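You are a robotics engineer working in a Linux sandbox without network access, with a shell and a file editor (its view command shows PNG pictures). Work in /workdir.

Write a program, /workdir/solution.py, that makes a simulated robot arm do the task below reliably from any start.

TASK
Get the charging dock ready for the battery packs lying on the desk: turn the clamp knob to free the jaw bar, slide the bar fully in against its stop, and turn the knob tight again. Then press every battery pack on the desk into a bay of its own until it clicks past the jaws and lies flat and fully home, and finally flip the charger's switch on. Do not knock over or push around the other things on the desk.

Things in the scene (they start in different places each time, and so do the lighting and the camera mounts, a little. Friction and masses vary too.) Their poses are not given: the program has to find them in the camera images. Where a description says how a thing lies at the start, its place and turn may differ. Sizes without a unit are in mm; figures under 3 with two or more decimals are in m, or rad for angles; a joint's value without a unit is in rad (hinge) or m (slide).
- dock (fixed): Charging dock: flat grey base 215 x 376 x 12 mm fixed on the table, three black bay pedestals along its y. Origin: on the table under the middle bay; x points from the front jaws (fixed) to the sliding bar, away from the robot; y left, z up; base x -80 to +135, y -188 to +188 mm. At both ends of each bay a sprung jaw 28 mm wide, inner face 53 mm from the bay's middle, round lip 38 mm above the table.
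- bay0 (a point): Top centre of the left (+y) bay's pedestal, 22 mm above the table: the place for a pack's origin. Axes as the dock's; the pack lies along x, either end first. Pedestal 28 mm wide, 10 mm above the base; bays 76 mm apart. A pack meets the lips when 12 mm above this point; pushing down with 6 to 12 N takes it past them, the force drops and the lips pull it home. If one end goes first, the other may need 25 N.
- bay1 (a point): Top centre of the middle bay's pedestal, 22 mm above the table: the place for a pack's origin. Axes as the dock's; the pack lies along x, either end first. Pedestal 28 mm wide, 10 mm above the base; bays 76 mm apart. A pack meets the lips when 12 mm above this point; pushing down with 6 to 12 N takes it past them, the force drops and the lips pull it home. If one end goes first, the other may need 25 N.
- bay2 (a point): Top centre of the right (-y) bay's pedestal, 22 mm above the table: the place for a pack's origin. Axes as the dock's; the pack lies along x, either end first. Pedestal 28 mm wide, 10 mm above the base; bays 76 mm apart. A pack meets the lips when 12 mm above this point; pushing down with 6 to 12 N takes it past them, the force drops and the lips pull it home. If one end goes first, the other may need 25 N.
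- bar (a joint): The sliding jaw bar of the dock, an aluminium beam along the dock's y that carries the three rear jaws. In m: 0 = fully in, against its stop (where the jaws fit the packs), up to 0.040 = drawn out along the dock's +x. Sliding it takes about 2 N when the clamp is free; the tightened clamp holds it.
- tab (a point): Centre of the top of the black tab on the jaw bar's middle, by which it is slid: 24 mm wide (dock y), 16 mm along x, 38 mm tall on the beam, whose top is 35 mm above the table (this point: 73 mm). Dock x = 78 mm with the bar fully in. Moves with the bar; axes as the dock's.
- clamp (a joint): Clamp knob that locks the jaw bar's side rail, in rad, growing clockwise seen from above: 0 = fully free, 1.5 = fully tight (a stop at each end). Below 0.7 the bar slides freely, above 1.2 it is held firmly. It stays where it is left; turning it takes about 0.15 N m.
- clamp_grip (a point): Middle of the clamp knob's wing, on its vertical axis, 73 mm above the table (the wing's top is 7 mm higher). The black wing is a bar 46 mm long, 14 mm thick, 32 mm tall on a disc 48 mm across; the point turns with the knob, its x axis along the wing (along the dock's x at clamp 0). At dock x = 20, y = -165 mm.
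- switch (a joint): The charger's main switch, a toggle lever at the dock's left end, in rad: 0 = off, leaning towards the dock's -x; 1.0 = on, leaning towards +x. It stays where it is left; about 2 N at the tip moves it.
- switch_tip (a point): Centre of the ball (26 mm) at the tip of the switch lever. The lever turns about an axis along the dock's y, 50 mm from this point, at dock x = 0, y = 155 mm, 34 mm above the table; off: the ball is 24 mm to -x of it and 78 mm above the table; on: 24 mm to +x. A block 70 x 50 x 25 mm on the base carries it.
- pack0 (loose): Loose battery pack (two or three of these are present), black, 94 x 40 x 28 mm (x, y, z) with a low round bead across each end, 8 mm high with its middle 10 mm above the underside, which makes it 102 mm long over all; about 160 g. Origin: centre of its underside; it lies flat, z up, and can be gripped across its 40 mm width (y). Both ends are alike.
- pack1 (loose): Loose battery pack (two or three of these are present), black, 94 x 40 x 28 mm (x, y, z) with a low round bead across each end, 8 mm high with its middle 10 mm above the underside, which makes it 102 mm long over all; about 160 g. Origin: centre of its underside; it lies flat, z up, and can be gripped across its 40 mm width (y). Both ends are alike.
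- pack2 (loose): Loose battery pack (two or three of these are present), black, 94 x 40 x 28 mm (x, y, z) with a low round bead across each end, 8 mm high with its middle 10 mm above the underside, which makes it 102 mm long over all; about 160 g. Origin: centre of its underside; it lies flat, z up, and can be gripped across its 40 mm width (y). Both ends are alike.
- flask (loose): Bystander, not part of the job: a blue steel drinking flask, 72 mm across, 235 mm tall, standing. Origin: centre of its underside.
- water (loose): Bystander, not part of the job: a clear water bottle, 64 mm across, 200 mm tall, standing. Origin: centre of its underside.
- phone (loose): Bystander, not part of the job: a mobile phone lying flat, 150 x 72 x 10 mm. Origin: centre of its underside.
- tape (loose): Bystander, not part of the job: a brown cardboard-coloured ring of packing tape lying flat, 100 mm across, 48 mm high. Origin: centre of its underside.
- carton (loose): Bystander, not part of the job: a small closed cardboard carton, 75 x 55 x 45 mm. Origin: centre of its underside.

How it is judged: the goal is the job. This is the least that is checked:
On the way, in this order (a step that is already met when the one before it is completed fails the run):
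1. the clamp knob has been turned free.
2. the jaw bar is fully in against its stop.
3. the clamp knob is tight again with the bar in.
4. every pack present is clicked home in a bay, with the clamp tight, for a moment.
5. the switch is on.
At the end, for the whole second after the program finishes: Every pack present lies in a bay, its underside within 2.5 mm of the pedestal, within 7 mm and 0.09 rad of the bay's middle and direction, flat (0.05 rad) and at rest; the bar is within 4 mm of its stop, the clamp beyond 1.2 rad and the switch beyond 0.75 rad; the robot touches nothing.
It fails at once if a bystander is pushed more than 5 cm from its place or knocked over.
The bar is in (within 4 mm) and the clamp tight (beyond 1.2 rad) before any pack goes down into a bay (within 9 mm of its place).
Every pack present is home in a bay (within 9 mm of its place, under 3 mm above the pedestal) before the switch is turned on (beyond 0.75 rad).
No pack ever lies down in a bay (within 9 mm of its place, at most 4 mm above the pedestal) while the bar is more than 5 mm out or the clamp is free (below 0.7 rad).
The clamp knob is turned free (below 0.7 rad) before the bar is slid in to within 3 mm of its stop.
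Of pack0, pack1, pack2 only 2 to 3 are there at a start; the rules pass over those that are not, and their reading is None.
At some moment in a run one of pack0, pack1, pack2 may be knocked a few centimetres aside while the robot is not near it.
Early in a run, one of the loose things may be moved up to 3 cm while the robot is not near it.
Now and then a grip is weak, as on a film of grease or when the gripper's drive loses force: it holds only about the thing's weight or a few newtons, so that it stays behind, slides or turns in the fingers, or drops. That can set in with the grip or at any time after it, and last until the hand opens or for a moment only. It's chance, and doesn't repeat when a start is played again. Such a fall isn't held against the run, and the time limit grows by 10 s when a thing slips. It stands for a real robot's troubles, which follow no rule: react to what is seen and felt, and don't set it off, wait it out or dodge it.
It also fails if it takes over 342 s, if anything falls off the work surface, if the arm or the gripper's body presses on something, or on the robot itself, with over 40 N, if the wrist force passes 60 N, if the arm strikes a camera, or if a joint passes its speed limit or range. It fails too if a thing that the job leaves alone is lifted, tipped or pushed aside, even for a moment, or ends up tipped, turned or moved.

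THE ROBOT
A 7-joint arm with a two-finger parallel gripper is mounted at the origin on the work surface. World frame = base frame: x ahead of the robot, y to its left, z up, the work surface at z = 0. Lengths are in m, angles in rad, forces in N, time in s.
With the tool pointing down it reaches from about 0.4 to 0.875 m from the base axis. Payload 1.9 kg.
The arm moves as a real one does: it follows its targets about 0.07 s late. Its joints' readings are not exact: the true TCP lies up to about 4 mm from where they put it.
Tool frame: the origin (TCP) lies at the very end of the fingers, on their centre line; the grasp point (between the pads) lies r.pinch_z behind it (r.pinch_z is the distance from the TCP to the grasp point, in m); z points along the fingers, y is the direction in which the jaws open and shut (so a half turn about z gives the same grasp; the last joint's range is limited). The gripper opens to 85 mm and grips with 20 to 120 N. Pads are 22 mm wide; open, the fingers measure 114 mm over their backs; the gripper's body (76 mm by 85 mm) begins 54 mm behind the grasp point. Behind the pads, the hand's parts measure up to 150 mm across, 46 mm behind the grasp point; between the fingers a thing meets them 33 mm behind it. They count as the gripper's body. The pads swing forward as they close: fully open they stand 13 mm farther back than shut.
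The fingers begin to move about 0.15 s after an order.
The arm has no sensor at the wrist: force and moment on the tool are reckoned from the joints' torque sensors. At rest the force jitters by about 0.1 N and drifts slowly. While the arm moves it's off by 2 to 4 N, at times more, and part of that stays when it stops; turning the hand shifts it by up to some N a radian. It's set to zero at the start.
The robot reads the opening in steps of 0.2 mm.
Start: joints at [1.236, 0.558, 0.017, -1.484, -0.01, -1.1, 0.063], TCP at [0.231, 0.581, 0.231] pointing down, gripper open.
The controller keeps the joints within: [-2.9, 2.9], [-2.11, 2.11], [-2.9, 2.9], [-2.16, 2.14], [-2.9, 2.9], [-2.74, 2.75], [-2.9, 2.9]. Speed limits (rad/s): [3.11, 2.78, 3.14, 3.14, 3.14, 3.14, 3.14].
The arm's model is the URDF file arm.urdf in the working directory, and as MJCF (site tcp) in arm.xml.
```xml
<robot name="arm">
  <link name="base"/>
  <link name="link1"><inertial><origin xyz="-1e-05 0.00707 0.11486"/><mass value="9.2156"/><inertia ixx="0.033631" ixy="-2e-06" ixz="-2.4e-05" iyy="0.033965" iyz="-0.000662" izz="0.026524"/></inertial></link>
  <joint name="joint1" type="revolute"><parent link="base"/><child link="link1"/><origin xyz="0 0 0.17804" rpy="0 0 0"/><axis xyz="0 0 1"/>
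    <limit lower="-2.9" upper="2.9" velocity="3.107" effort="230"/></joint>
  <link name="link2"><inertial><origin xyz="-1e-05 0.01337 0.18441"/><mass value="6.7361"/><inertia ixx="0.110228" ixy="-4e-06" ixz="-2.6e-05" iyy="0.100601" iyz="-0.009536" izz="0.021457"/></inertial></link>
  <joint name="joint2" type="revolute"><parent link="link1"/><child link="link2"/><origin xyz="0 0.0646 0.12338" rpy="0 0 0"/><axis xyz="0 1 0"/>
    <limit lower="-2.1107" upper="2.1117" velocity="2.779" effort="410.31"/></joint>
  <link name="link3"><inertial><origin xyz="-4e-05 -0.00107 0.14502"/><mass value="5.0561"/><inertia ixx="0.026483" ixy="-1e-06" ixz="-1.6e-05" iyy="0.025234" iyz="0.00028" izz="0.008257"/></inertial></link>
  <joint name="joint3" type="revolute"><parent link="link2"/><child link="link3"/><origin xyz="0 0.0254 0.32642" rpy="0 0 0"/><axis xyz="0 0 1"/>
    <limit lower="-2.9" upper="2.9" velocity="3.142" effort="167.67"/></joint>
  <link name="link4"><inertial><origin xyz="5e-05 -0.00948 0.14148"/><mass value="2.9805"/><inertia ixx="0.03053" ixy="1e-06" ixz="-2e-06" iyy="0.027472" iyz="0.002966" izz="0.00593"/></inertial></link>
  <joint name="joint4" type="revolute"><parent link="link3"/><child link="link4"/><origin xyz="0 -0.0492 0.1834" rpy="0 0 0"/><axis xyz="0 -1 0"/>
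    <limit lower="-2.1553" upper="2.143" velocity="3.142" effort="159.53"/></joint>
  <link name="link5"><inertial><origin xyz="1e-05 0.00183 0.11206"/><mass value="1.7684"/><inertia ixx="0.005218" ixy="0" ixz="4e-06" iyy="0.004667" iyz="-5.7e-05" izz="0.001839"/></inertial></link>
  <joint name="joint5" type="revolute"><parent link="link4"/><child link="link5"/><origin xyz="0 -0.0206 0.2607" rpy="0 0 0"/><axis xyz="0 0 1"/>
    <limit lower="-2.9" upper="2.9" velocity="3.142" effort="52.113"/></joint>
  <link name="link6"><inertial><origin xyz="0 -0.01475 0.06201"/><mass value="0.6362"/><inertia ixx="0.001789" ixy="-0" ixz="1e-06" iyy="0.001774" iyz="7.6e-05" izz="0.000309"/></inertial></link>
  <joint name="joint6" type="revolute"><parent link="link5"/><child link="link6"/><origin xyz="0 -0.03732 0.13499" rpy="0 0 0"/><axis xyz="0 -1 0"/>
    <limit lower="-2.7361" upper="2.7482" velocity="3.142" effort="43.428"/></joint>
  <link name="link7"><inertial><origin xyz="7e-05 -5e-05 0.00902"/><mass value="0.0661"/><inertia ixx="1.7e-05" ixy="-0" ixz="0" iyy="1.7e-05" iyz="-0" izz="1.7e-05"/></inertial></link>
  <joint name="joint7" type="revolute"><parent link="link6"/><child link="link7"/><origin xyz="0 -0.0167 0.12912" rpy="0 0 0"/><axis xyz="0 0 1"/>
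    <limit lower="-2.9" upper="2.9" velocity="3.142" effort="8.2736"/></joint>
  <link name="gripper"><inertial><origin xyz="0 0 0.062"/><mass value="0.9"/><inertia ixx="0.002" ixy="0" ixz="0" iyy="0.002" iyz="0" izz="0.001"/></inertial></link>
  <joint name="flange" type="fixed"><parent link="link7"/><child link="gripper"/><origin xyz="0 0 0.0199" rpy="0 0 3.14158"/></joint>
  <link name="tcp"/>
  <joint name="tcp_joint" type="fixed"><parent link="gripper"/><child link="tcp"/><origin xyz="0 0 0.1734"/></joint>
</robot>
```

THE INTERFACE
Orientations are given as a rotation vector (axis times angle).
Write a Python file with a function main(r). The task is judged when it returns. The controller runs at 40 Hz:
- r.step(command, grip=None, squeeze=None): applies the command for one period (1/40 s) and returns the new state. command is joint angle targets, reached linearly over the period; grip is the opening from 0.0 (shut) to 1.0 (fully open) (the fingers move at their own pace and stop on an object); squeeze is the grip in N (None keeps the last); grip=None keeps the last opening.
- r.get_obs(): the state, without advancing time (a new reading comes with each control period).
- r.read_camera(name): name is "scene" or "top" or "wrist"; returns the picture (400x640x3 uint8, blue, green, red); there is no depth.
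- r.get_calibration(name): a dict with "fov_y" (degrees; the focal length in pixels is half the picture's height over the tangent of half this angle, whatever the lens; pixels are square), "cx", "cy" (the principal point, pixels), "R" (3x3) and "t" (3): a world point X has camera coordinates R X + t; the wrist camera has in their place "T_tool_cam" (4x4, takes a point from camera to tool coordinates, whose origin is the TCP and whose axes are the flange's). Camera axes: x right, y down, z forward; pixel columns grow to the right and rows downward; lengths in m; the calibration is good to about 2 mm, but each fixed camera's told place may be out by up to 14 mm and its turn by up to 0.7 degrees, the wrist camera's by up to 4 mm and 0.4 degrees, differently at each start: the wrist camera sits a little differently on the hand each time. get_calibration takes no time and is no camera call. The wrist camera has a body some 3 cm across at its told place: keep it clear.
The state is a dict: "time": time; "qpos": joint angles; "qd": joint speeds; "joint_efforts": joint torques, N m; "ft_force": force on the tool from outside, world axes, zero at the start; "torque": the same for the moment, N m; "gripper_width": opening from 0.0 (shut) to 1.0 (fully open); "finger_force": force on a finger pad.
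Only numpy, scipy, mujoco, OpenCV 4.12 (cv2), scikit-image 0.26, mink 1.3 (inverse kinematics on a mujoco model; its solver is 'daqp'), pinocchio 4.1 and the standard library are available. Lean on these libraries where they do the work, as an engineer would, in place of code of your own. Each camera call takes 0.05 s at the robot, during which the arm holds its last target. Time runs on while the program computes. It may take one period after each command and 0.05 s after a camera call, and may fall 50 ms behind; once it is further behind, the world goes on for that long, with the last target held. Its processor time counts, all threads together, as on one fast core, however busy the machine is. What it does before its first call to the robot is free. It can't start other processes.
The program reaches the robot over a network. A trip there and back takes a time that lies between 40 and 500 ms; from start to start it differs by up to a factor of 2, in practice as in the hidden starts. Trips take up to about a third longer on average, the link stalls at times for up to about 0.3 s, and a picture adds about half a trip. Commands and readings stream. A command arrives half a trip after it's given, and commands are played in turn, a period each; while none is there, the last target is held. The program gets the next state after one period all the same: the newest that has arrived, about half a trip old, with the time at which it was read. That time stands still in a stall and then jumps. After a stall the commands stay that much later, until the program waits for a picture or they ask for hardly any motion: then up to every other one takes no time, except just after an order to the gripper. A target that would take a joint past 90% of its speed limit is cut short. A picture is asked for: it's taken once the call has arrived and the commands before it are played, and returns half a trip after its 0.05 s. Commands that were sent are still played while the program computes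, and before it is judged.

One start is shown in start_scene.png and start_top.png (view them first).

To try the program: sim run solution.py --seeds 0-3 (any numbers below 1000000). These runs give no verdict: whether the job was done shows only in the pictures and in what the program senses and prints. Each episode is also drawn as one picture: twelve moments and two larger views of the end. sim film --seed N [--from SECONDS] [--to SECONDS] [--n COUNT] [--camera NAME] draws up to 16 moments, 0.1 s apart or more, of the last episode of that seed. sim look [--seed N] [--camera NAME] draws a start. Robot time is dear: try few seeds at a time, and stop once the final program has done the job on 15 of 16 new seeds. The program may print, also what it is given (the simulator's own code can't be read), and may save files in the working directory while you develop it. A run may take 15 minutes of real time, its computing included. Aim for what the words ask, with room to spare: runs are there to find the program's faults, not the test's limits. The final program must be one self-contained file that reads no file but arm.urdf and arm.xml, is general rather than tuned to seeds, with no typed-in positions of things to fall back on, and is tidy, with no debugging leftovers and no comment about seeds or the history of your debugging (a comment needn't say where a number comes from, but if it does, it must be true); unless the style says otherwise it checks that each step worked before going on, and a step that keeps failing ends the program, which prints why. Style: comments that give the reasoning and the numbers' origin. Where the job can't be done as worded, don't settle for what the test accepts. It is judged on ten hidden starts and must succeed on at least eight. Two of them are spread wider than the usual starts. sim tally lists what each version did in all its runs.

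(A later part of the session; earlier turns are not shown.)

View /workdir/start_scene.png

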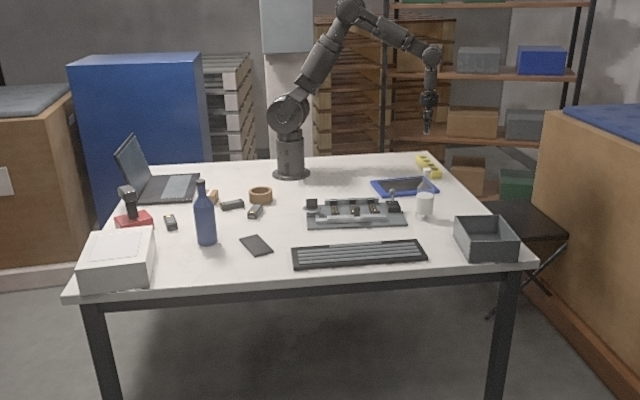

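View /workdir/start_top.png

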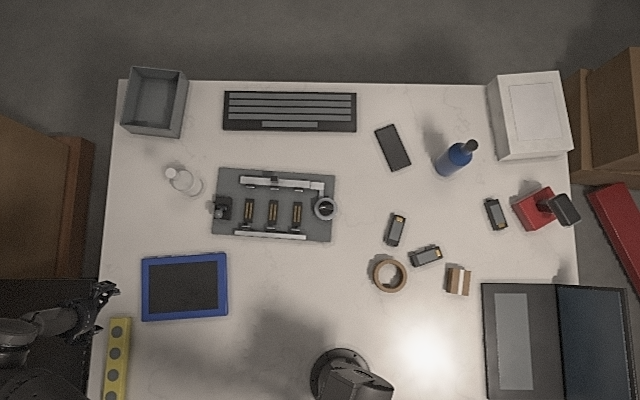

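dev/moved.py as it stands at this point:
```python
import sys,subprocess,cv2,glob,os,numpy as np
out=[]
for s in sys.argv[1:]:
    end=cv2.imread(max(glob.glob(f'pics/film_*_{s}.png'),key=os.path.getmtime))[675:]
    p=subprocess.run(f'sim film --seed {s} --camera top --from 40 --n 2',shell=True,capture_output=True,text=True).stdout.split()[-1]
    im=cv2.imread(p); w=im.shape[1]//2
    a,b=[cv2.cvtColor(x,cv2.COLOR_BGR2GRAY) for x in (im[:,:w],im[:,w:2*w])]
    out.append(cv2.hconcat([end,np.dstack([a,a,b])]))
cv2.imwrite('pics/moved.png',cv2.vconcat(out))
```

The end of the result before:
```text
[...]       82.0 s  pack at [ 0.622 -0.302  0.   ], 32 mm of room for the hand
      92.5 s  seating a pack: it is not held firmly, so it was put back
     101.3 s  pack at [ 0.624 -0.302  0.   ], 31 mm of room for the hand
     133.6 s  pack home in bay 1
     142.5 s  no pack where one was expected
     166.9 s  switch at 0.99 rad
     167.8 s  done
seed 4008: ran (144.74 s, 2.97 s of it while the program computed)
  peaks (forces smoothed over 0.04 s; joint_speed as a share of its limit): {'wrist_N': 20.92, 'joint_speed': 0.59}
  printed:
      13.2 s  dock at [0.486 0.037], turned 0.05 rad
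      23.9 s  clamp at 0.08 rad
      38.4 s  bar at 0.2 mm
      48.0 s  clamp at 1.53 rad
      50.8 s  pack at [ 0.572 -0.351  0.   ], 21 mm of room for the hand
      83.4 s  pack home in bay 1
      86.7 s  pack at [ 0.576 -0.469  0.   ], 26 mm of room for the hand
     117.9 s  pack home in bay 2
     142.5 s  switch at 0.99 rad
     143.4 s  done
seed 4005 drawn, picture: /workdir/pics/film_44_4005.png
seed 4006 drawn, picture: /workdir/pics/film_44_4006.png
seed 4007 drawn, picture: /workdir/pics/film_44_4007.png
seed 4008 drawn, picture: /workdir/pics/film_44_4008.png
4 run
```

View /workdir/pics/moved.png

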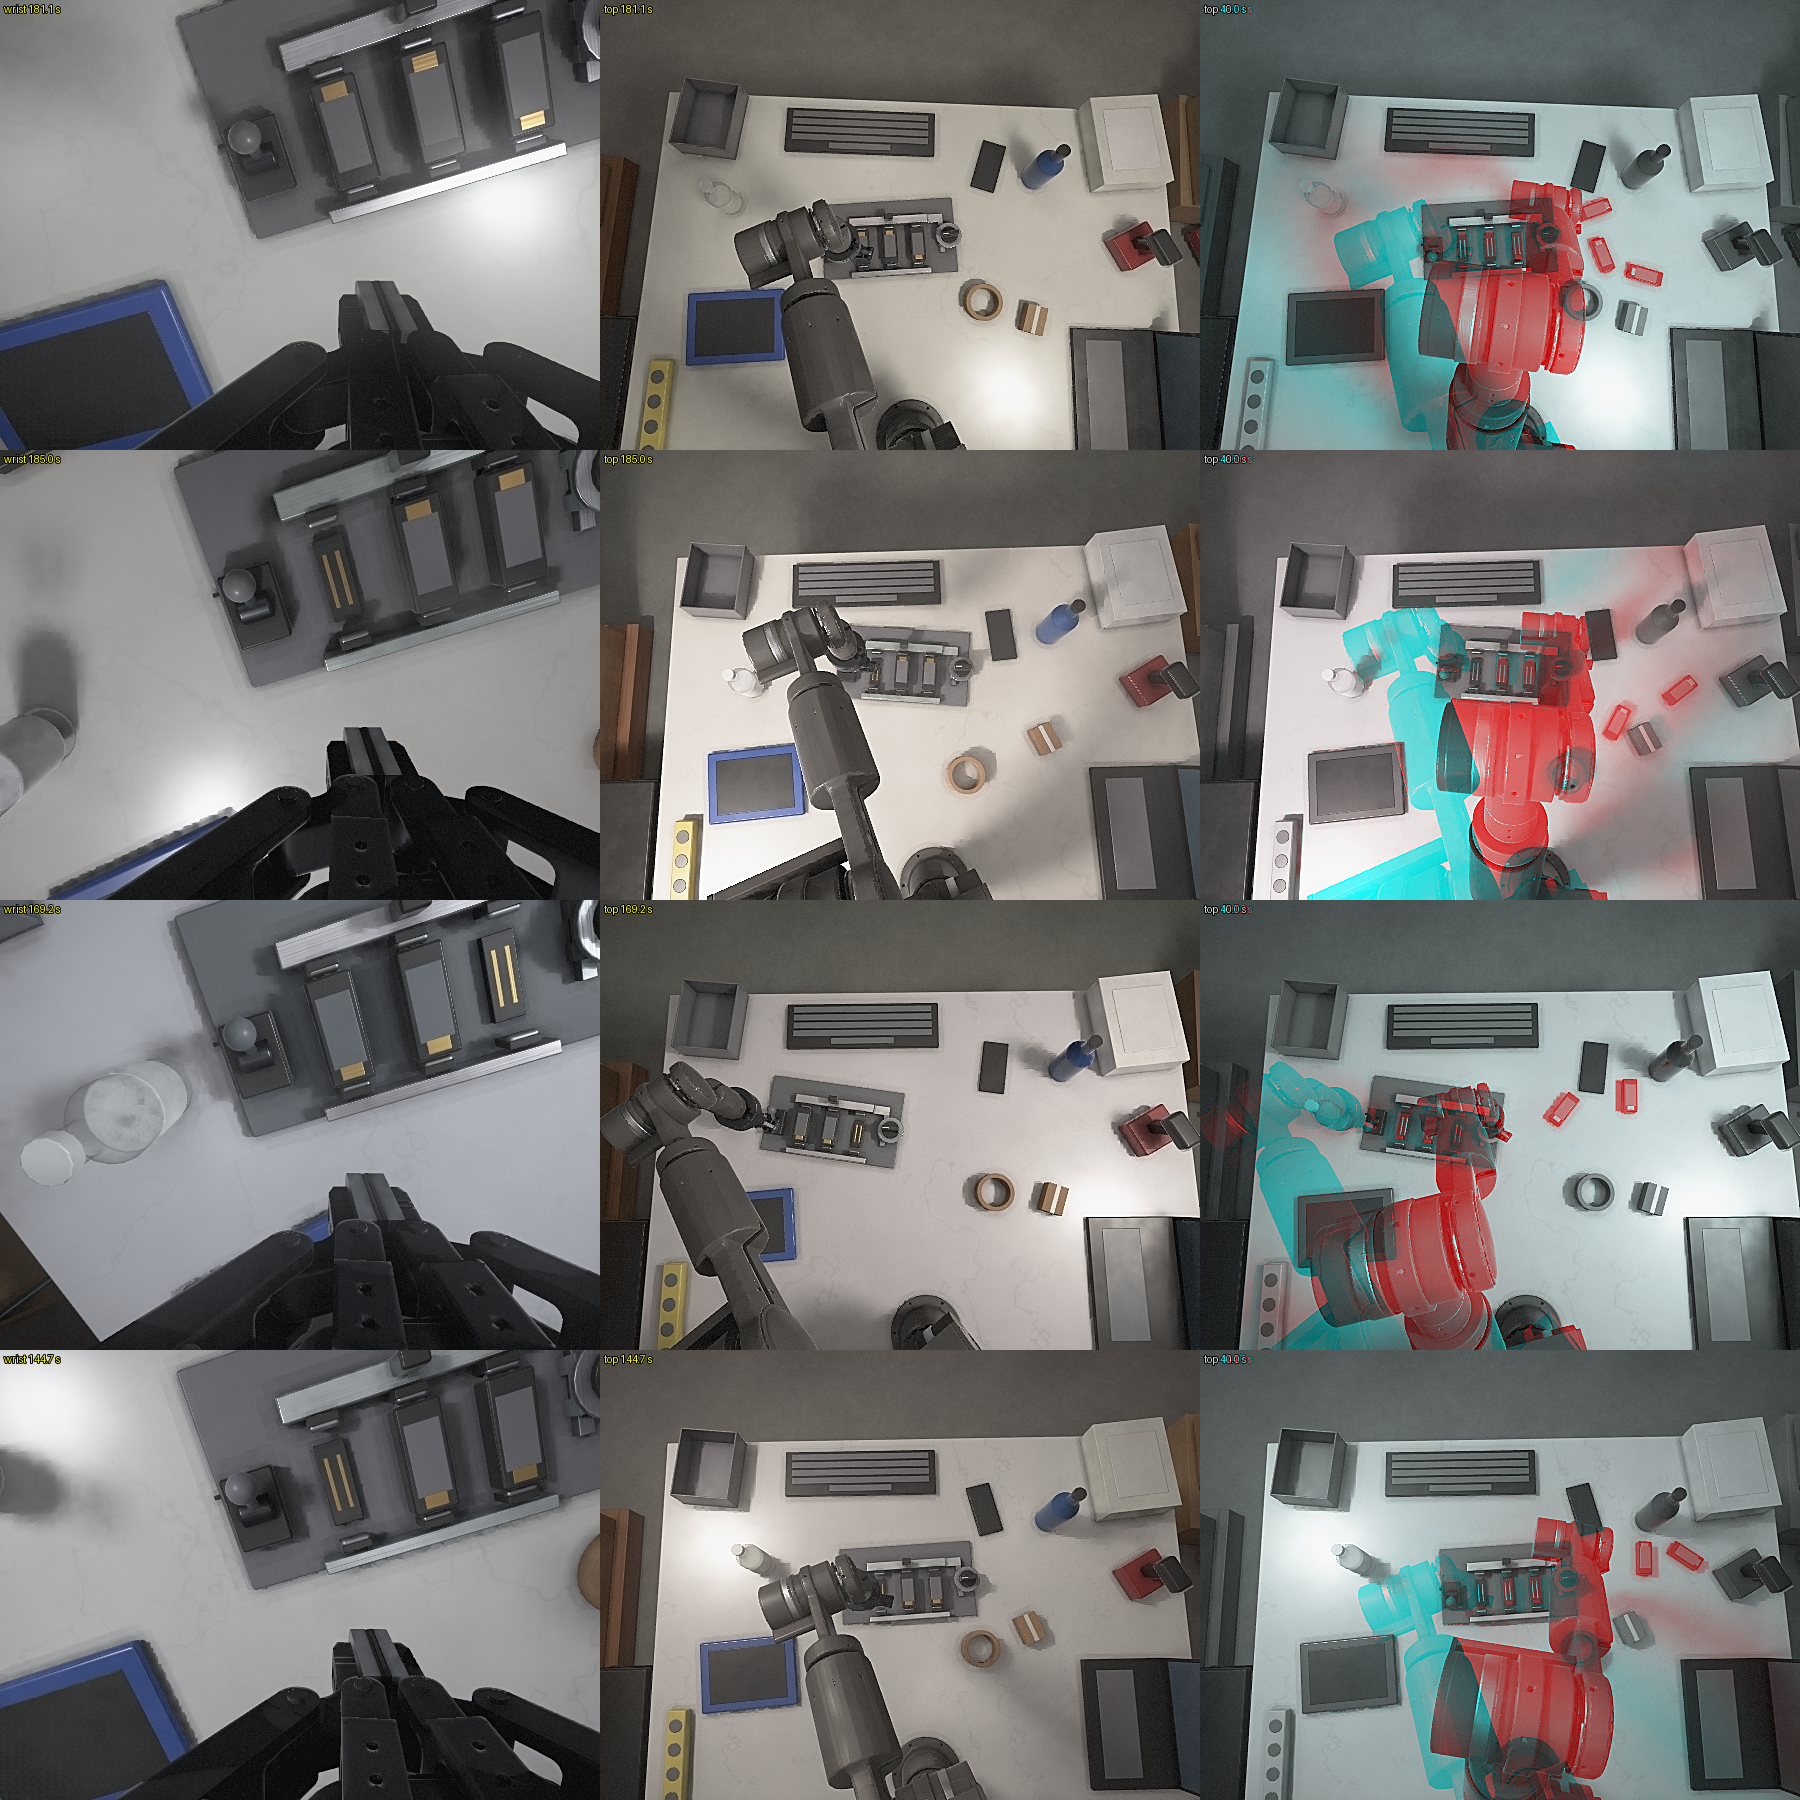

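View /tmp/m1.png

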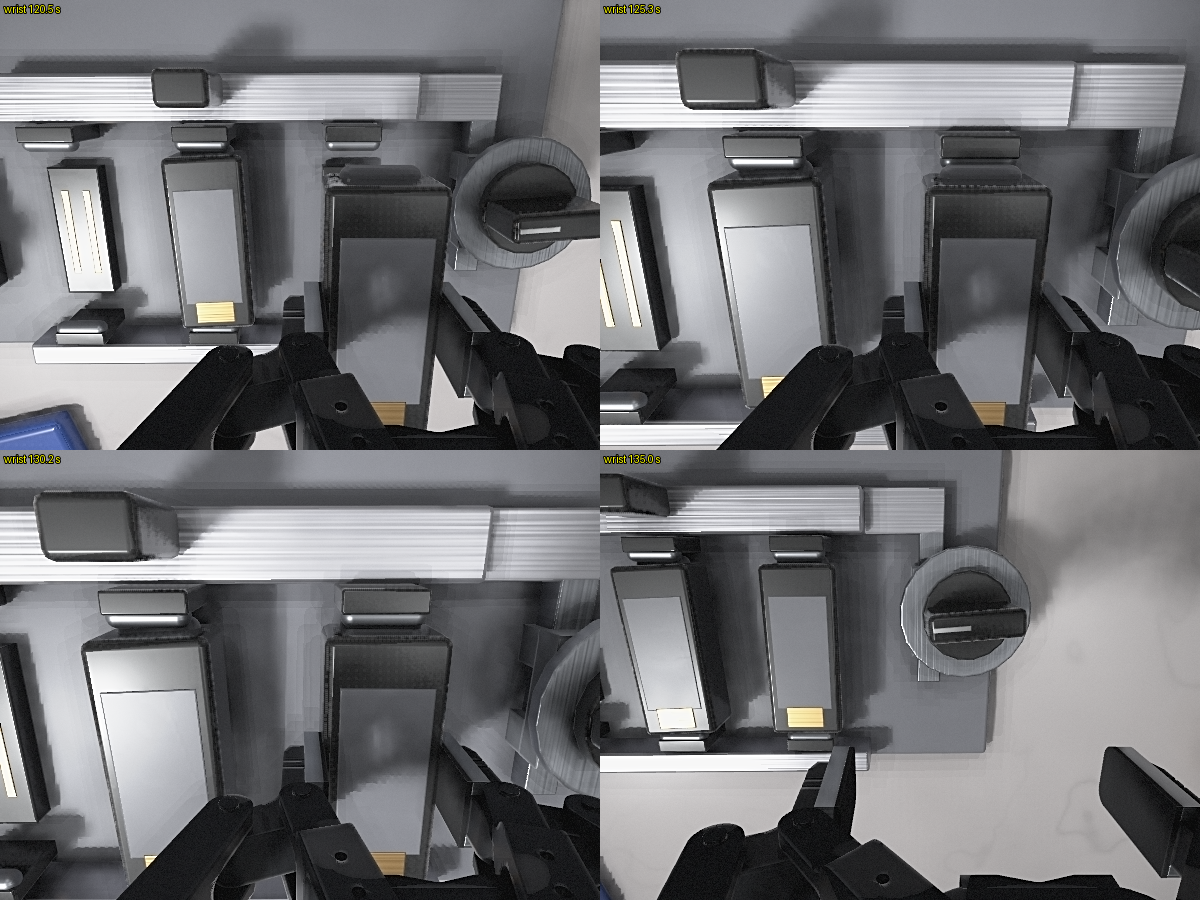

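```bash
cd /workdir && sim run solution.py --seeds 4009-4012; python dev/moved.py 4009 4010 4011 4012
```

View /workdir/pics/moved.png

```text
seed 4009: ran (162.29 s, 2.38 s of it while the program computed)
  peaks (forces smoothed over 0.04 s; joint_speed as a share of its limit): {'wrist_N': 19.21, 'joint_speed': 0.58}
  printed:
      12.9 s  dock at [0.485 0.261], turned -0.02 rad
      23.4 s  clamp at 0.08 rad
      34.0 s  bar at -0.0 mm
      43.3 s  clamp at 1.54 rad
      47.0 s  pack at [ 0.618 -0.066  0.   ], 95 mm of room for the hand
      78.3 s  pack home in bay 0
      82.1 s  pack at [ 0.448 -0.248  0.   ], 22 mm of room for the hand
     112.8 s  pack home in bay 1
     116.8 s  pack at [ 0.377 -0.402  0.   ], 38 mm of room for the hand
     147.5 s  pack home in bay 2
     160.0 s  switch at 0.99 rad
     160.9 s  done
seed 4010: ran (161.46 s, 3.11 s of it while the program computed)
  peaks (forces smoothed over 0.04 s; joint_speed as a share of its limit): {'wrist_N': 21.64, 'joint_speed': 0.58}
  printed:
      12.6 s  dock at [0.554 0.204], turned 0.12 rad
      23.1 s  clamp at 0.09 rad
      38.0 s  bar at 0.5 mm
      47.8 s  clamp at 1.53 rad
      51.4 s  pack at [ 0.535 -0.241  0.   ], 38 mm of room for the hand
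      61.4 s  seating a pack: it is not held firmly, so it was put back
      70.2 s  pack at [ 0.534 -0.242  0.   ], 39 mm of room for the hand
     100.1 s  pack home in bay 1
     103.7 s  pack at [ 0.592 -0.373  0.   ], 28 mm of room for the hand
     135.5 s  pack home in bay 2
     159.2 s  switch at 1.00 rad
     160.1 s  done
seed 4011: ran (165.22 s, 3.48 s of it while the program computed)
  peaks (forces smoothed over 0.04 s; joint_speed as a share of its limit): {'wrist_N': 17.05, 'joint_speed': 0.58}
  printed:
      14.5 s  dock at [0.582 0.108], turned 0.06 rad
      25.5 s  clamp at 0.13 rad
      37.6 s  bar at 0.5 mm
      47.4 s  clamp at 1.53 rad
      50.9 s  pack at [ 0.64  -0.152  0.   ], 19 mm of room for the hand
      83.0 s  pack home in bay 1
      86.3 s  pack at [ 0.508 -0.405  0.   ], 66 mm of room for the hand
      98.3 s  seating a pack: it is not held firmly, so it was put back
     107.7 s  pack at [ 0.509 -0.407  0.   ], 66 mm of room for the hand
     138.5 s  pack home in bay 2
     162.9 s  switch at 1.00 rad
     163.8 s  done
seed 4012: ran (166.85 s, 3.12 s of it while the program computed)
  peaks (forces smoothed over 0.04 s; joint_speed as a share of its limit): {'wrist_N': 17.9, 'joint_speed': 0.58}
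  printed:
      13.6 s  dock at [0.446 0.113], turned -0.16 rad
      23.8 s  clamp at 0.14 rad
      35.5 s  bar at 0.1 mm
      44.8 s  clamp at 1.54 rad
      48.1 s  pack at [ 0.433 -0.18   0.   ], 43 mm of room for the hand
      77.8 s  pack home in bay 0
      81.2 s  pack at [ 0.654 -0.325  0.   ], 11 mm of room for the hand
     117.7 s  pack home in bay 1
     120.9 s  pack at [ 0.487 -0.378  0.   ], 78 mm of room for the hand
     152.2 s  pack home in bay 2
     164.6 s  switch at 0.99 rad
     165.5 s  done
seed 4009 drawn, picture: /workdir/pics/film_48_4009.png
seed 4010 drawn, picture: /workdir/pics/film_48_4010.png
seed 4011 drawn, picture: /workdir/pics/film_48_4011.png
seed 4012 drawn, picture: /workdir/pics/film_48_4012.png
4 run
```

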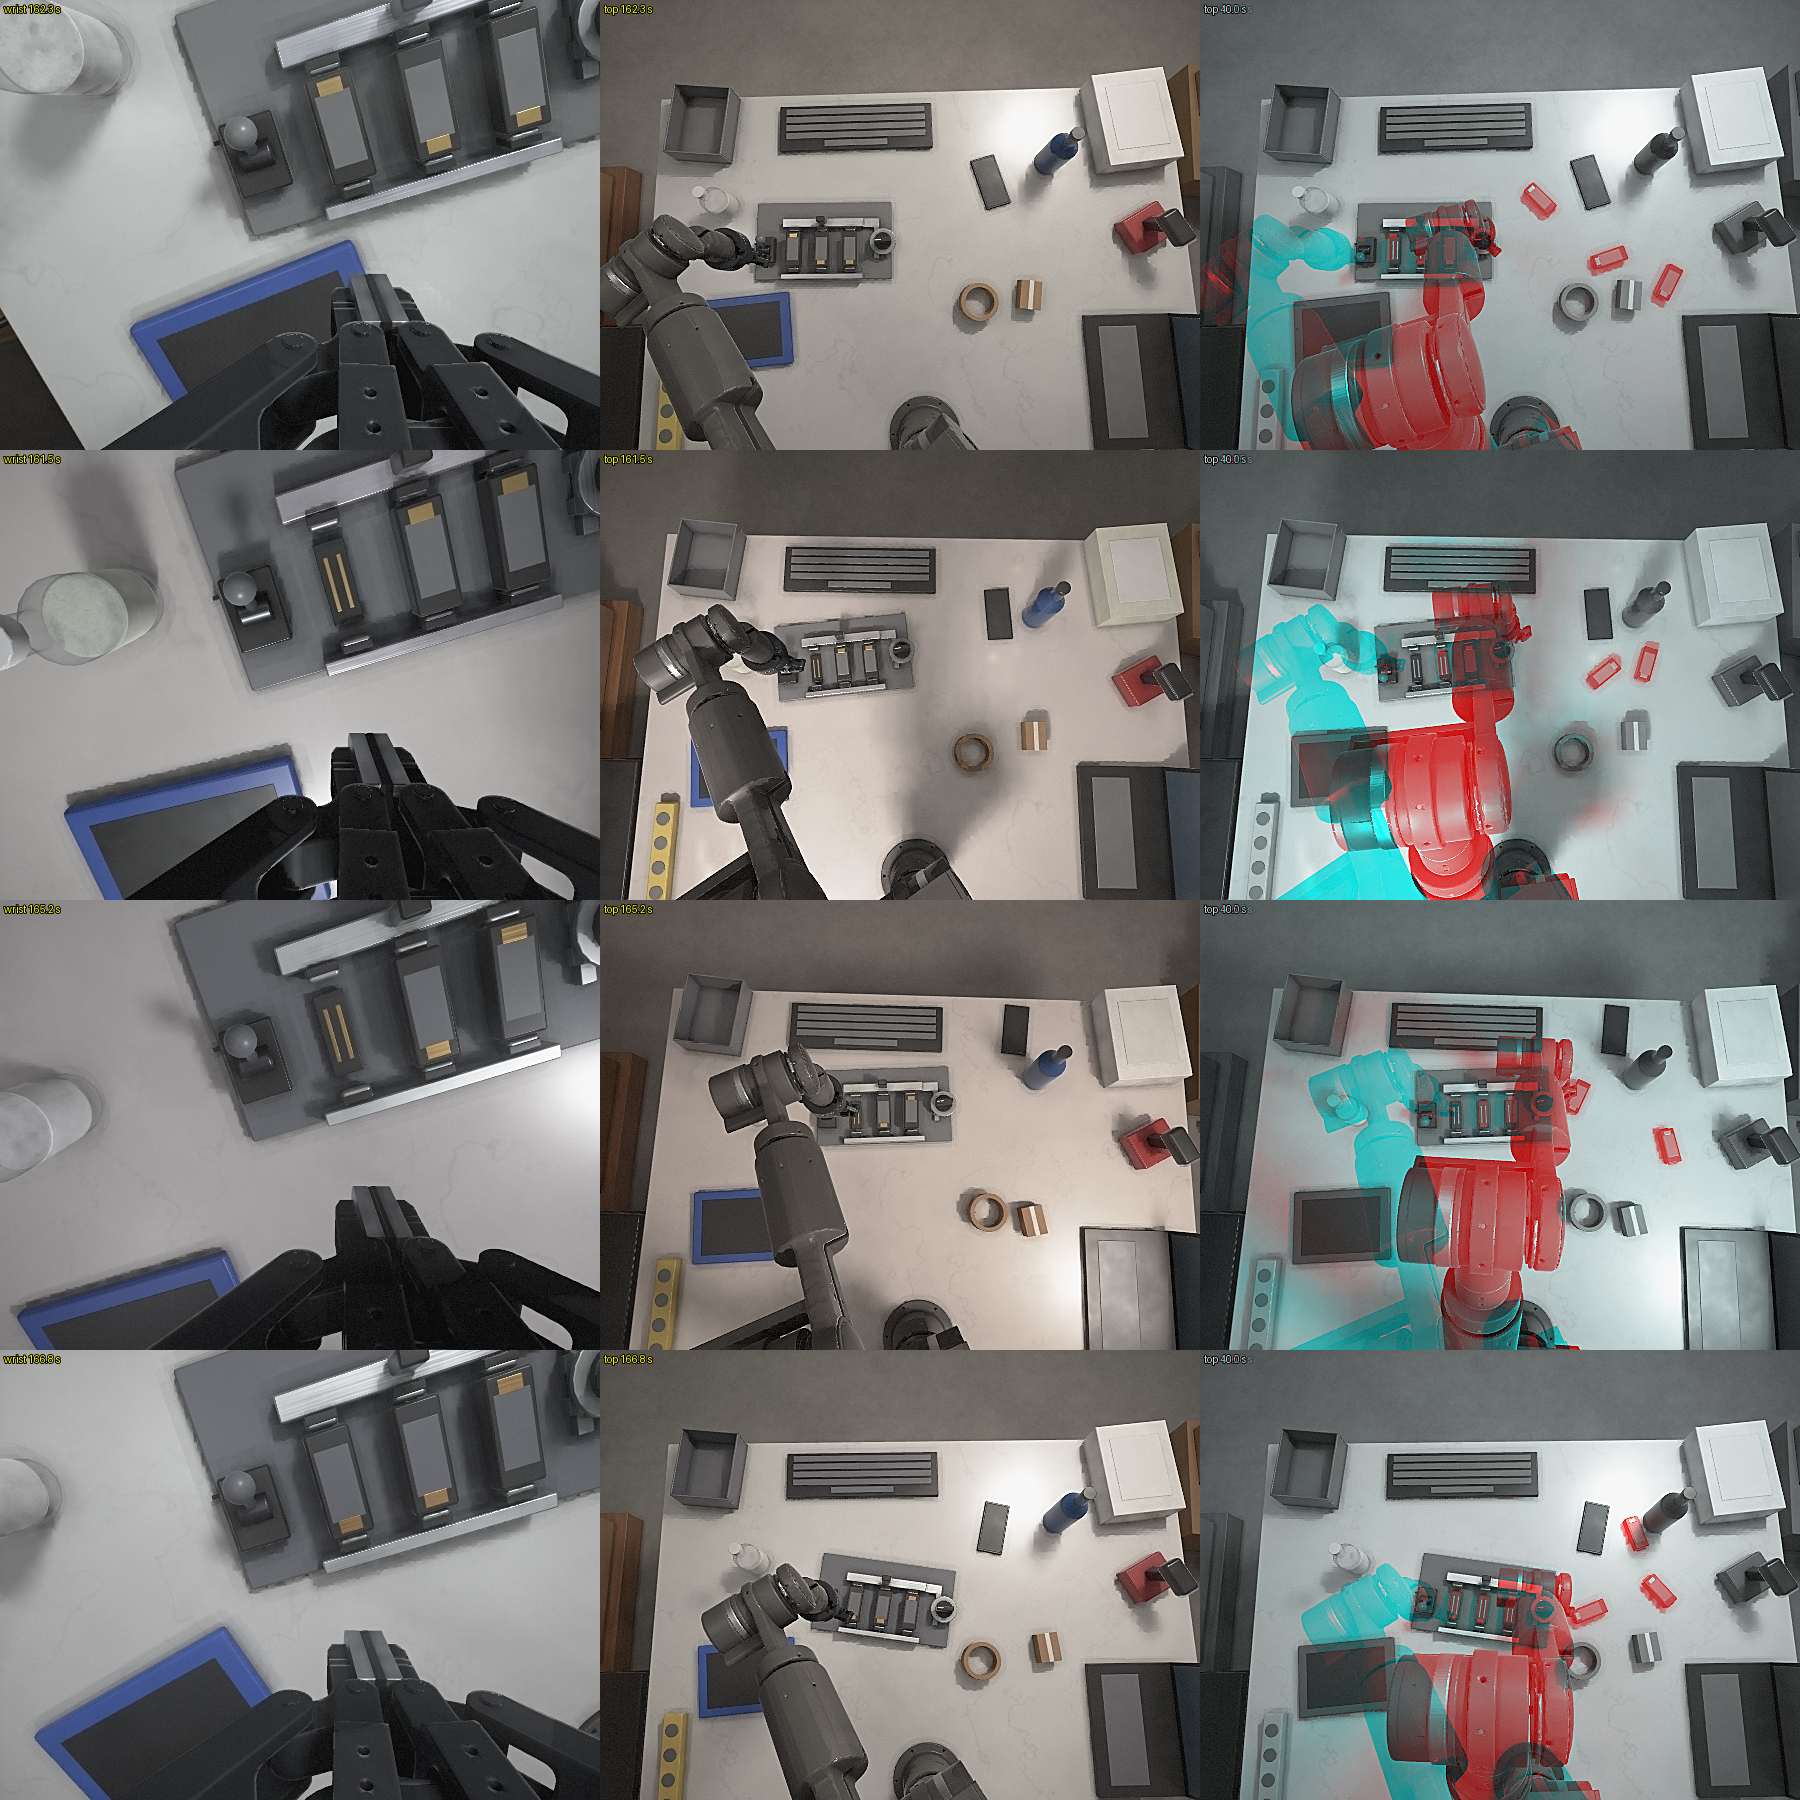

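```bash
cd /workdir && sim run solution.py --seeds 4013-4016; python dev/moved.py 4013 4014 4015 4016
```

View /workdir/pics/moved.png

```text
seed 4013: ran (159.52 s, 2.29 s of it while the program computed)
  peaks (forces smoothed over 0.04 s; joint_speed as a share of its limit): {'wrist_N': 16.52, 'joint_speed': 0.58}
  printed:
      13.7 s  dock at [0.506 0.098], turned 0.03 rad
      24.2 s  clamp at 0.11 rad
      36.4 s  bar at -0.0 mm
      46.5 s  clamp at 1.47 rad
      49.8 s  pack at [ 0.541 -0.176  0.   ], 29 mm of room for the hand
      77.2 s  pack home in bay 0
      80.4 s  pack at [ 0.491 -0.29   0.   ], 52 mm of room for the hand
     110.3 s  pack home in bay 1
     113.8 s  pack at [ 0.485 -0.407  0.   ], 54 mm of room for the hand
     144.3 s  pack home in bay 2
     157.2 s  switch at 0.99 rad
     158.1 s  done
seed 4014: ran (142.13 s, 2.79 s of it while the program computed)
  peaks (forces smoothed over 0.04 s; joint_speed as a share of its limit): {'wrist_N': 22.13, 'joint_speed': 0.58}
  printed:
      13.6 s  dock at [0.443 0.065], turned 0.03 rad
      24.6 s  clamp at 0.10 rad
      36.7 s  bar at -0.1 mm
      46.5 s  clamp at 1.48 rad
      49.7 s  pack at [ 0.491 -0.211  0.   ], 28 mm of room for the hand
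      78.6 s  pack home in bay 1
      82.0 s  pack at [ 0.476 -0.495  0.   ], 18 mm of room for the hand
     116.1 s  pack home in bay 2
     139.9 s  switch at 0.99 rad
     140.8 s  done
seed 4015: ran (142.27 s, 2.87 s of it while the program computed)
  peaks (forces smoothed over 0.04 s; joint_speed as a share of its limit): {'wrist_N': 17.58, 'joint_speed': 0.58}
  printed:
      13.2 s  dock at [0.547 0.145], turned 0.13 rad
      23.7 s  clamp at 0.08 rad
      38.4 s  bar at -0.0 mm
      48.5 s  clamp at 1.48 rad
      51.8 s  pack at [ 0.531 -0.272  0.   ], 30 mm of room for the hand
      81.4 s  pack home in bay 1
      84.7 s  pack at [ 0.474 -0.382  0.   ], 61 mm of room for the hand
     115.2 s  pack home in bay 2
     140.0 s  switch at 0.99 rad
     140.9 s  done
seed 4016: ran (204.7 s, 3.17 s of it while the program computed)
  peaks (forces smoothed over 0.04 s; joint_speed as a share of its limit): {'wrist_N': 32.8, 'joint_speed': 0.58}
  printed:
      13.8 s  dock at [0.45  0.034], turned 0.01 rad
      24.9 s  clamp at 0.07 rad
      37.3 s  bar at -0.1 mm
      47.3 s  clamp at 1.45 rad
      50.1 s  pack at [ 0.491 -0.198  0.   ], 7 mm of room for the hand
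      84.6 s  pack home in bay 0
      87.7 s  pack at [ 0.54  -0.308  0.   ], 78 mm of room for the hand
     117.8 s  pack home in bay 1
     121.9 s  pack at [ 0.507 -0.464  0.   ], 55 mm of room for the hand
     143.9 s  seating a pack: it is not held firmly, so it was put back
     155.7 s  pack at [ 0.505 -0.466  0.   ], 53 mm of room for the hand
     189.3 s  pack home in bay 2
     202.4 s  switch at 0.99 rad
     203.3 s  done
seed 4013 drawn, picture: /workdir/pics/film_52_4013.png
seed 4014 drawn, picture: /workdir/pics/film_52_4014.png
seed 4015 drawn, picture: /workdir/pics/film_52_4015.png
seed 4016 drawn, picture: /workdir/pics/film_52_4016.png
4 run
```

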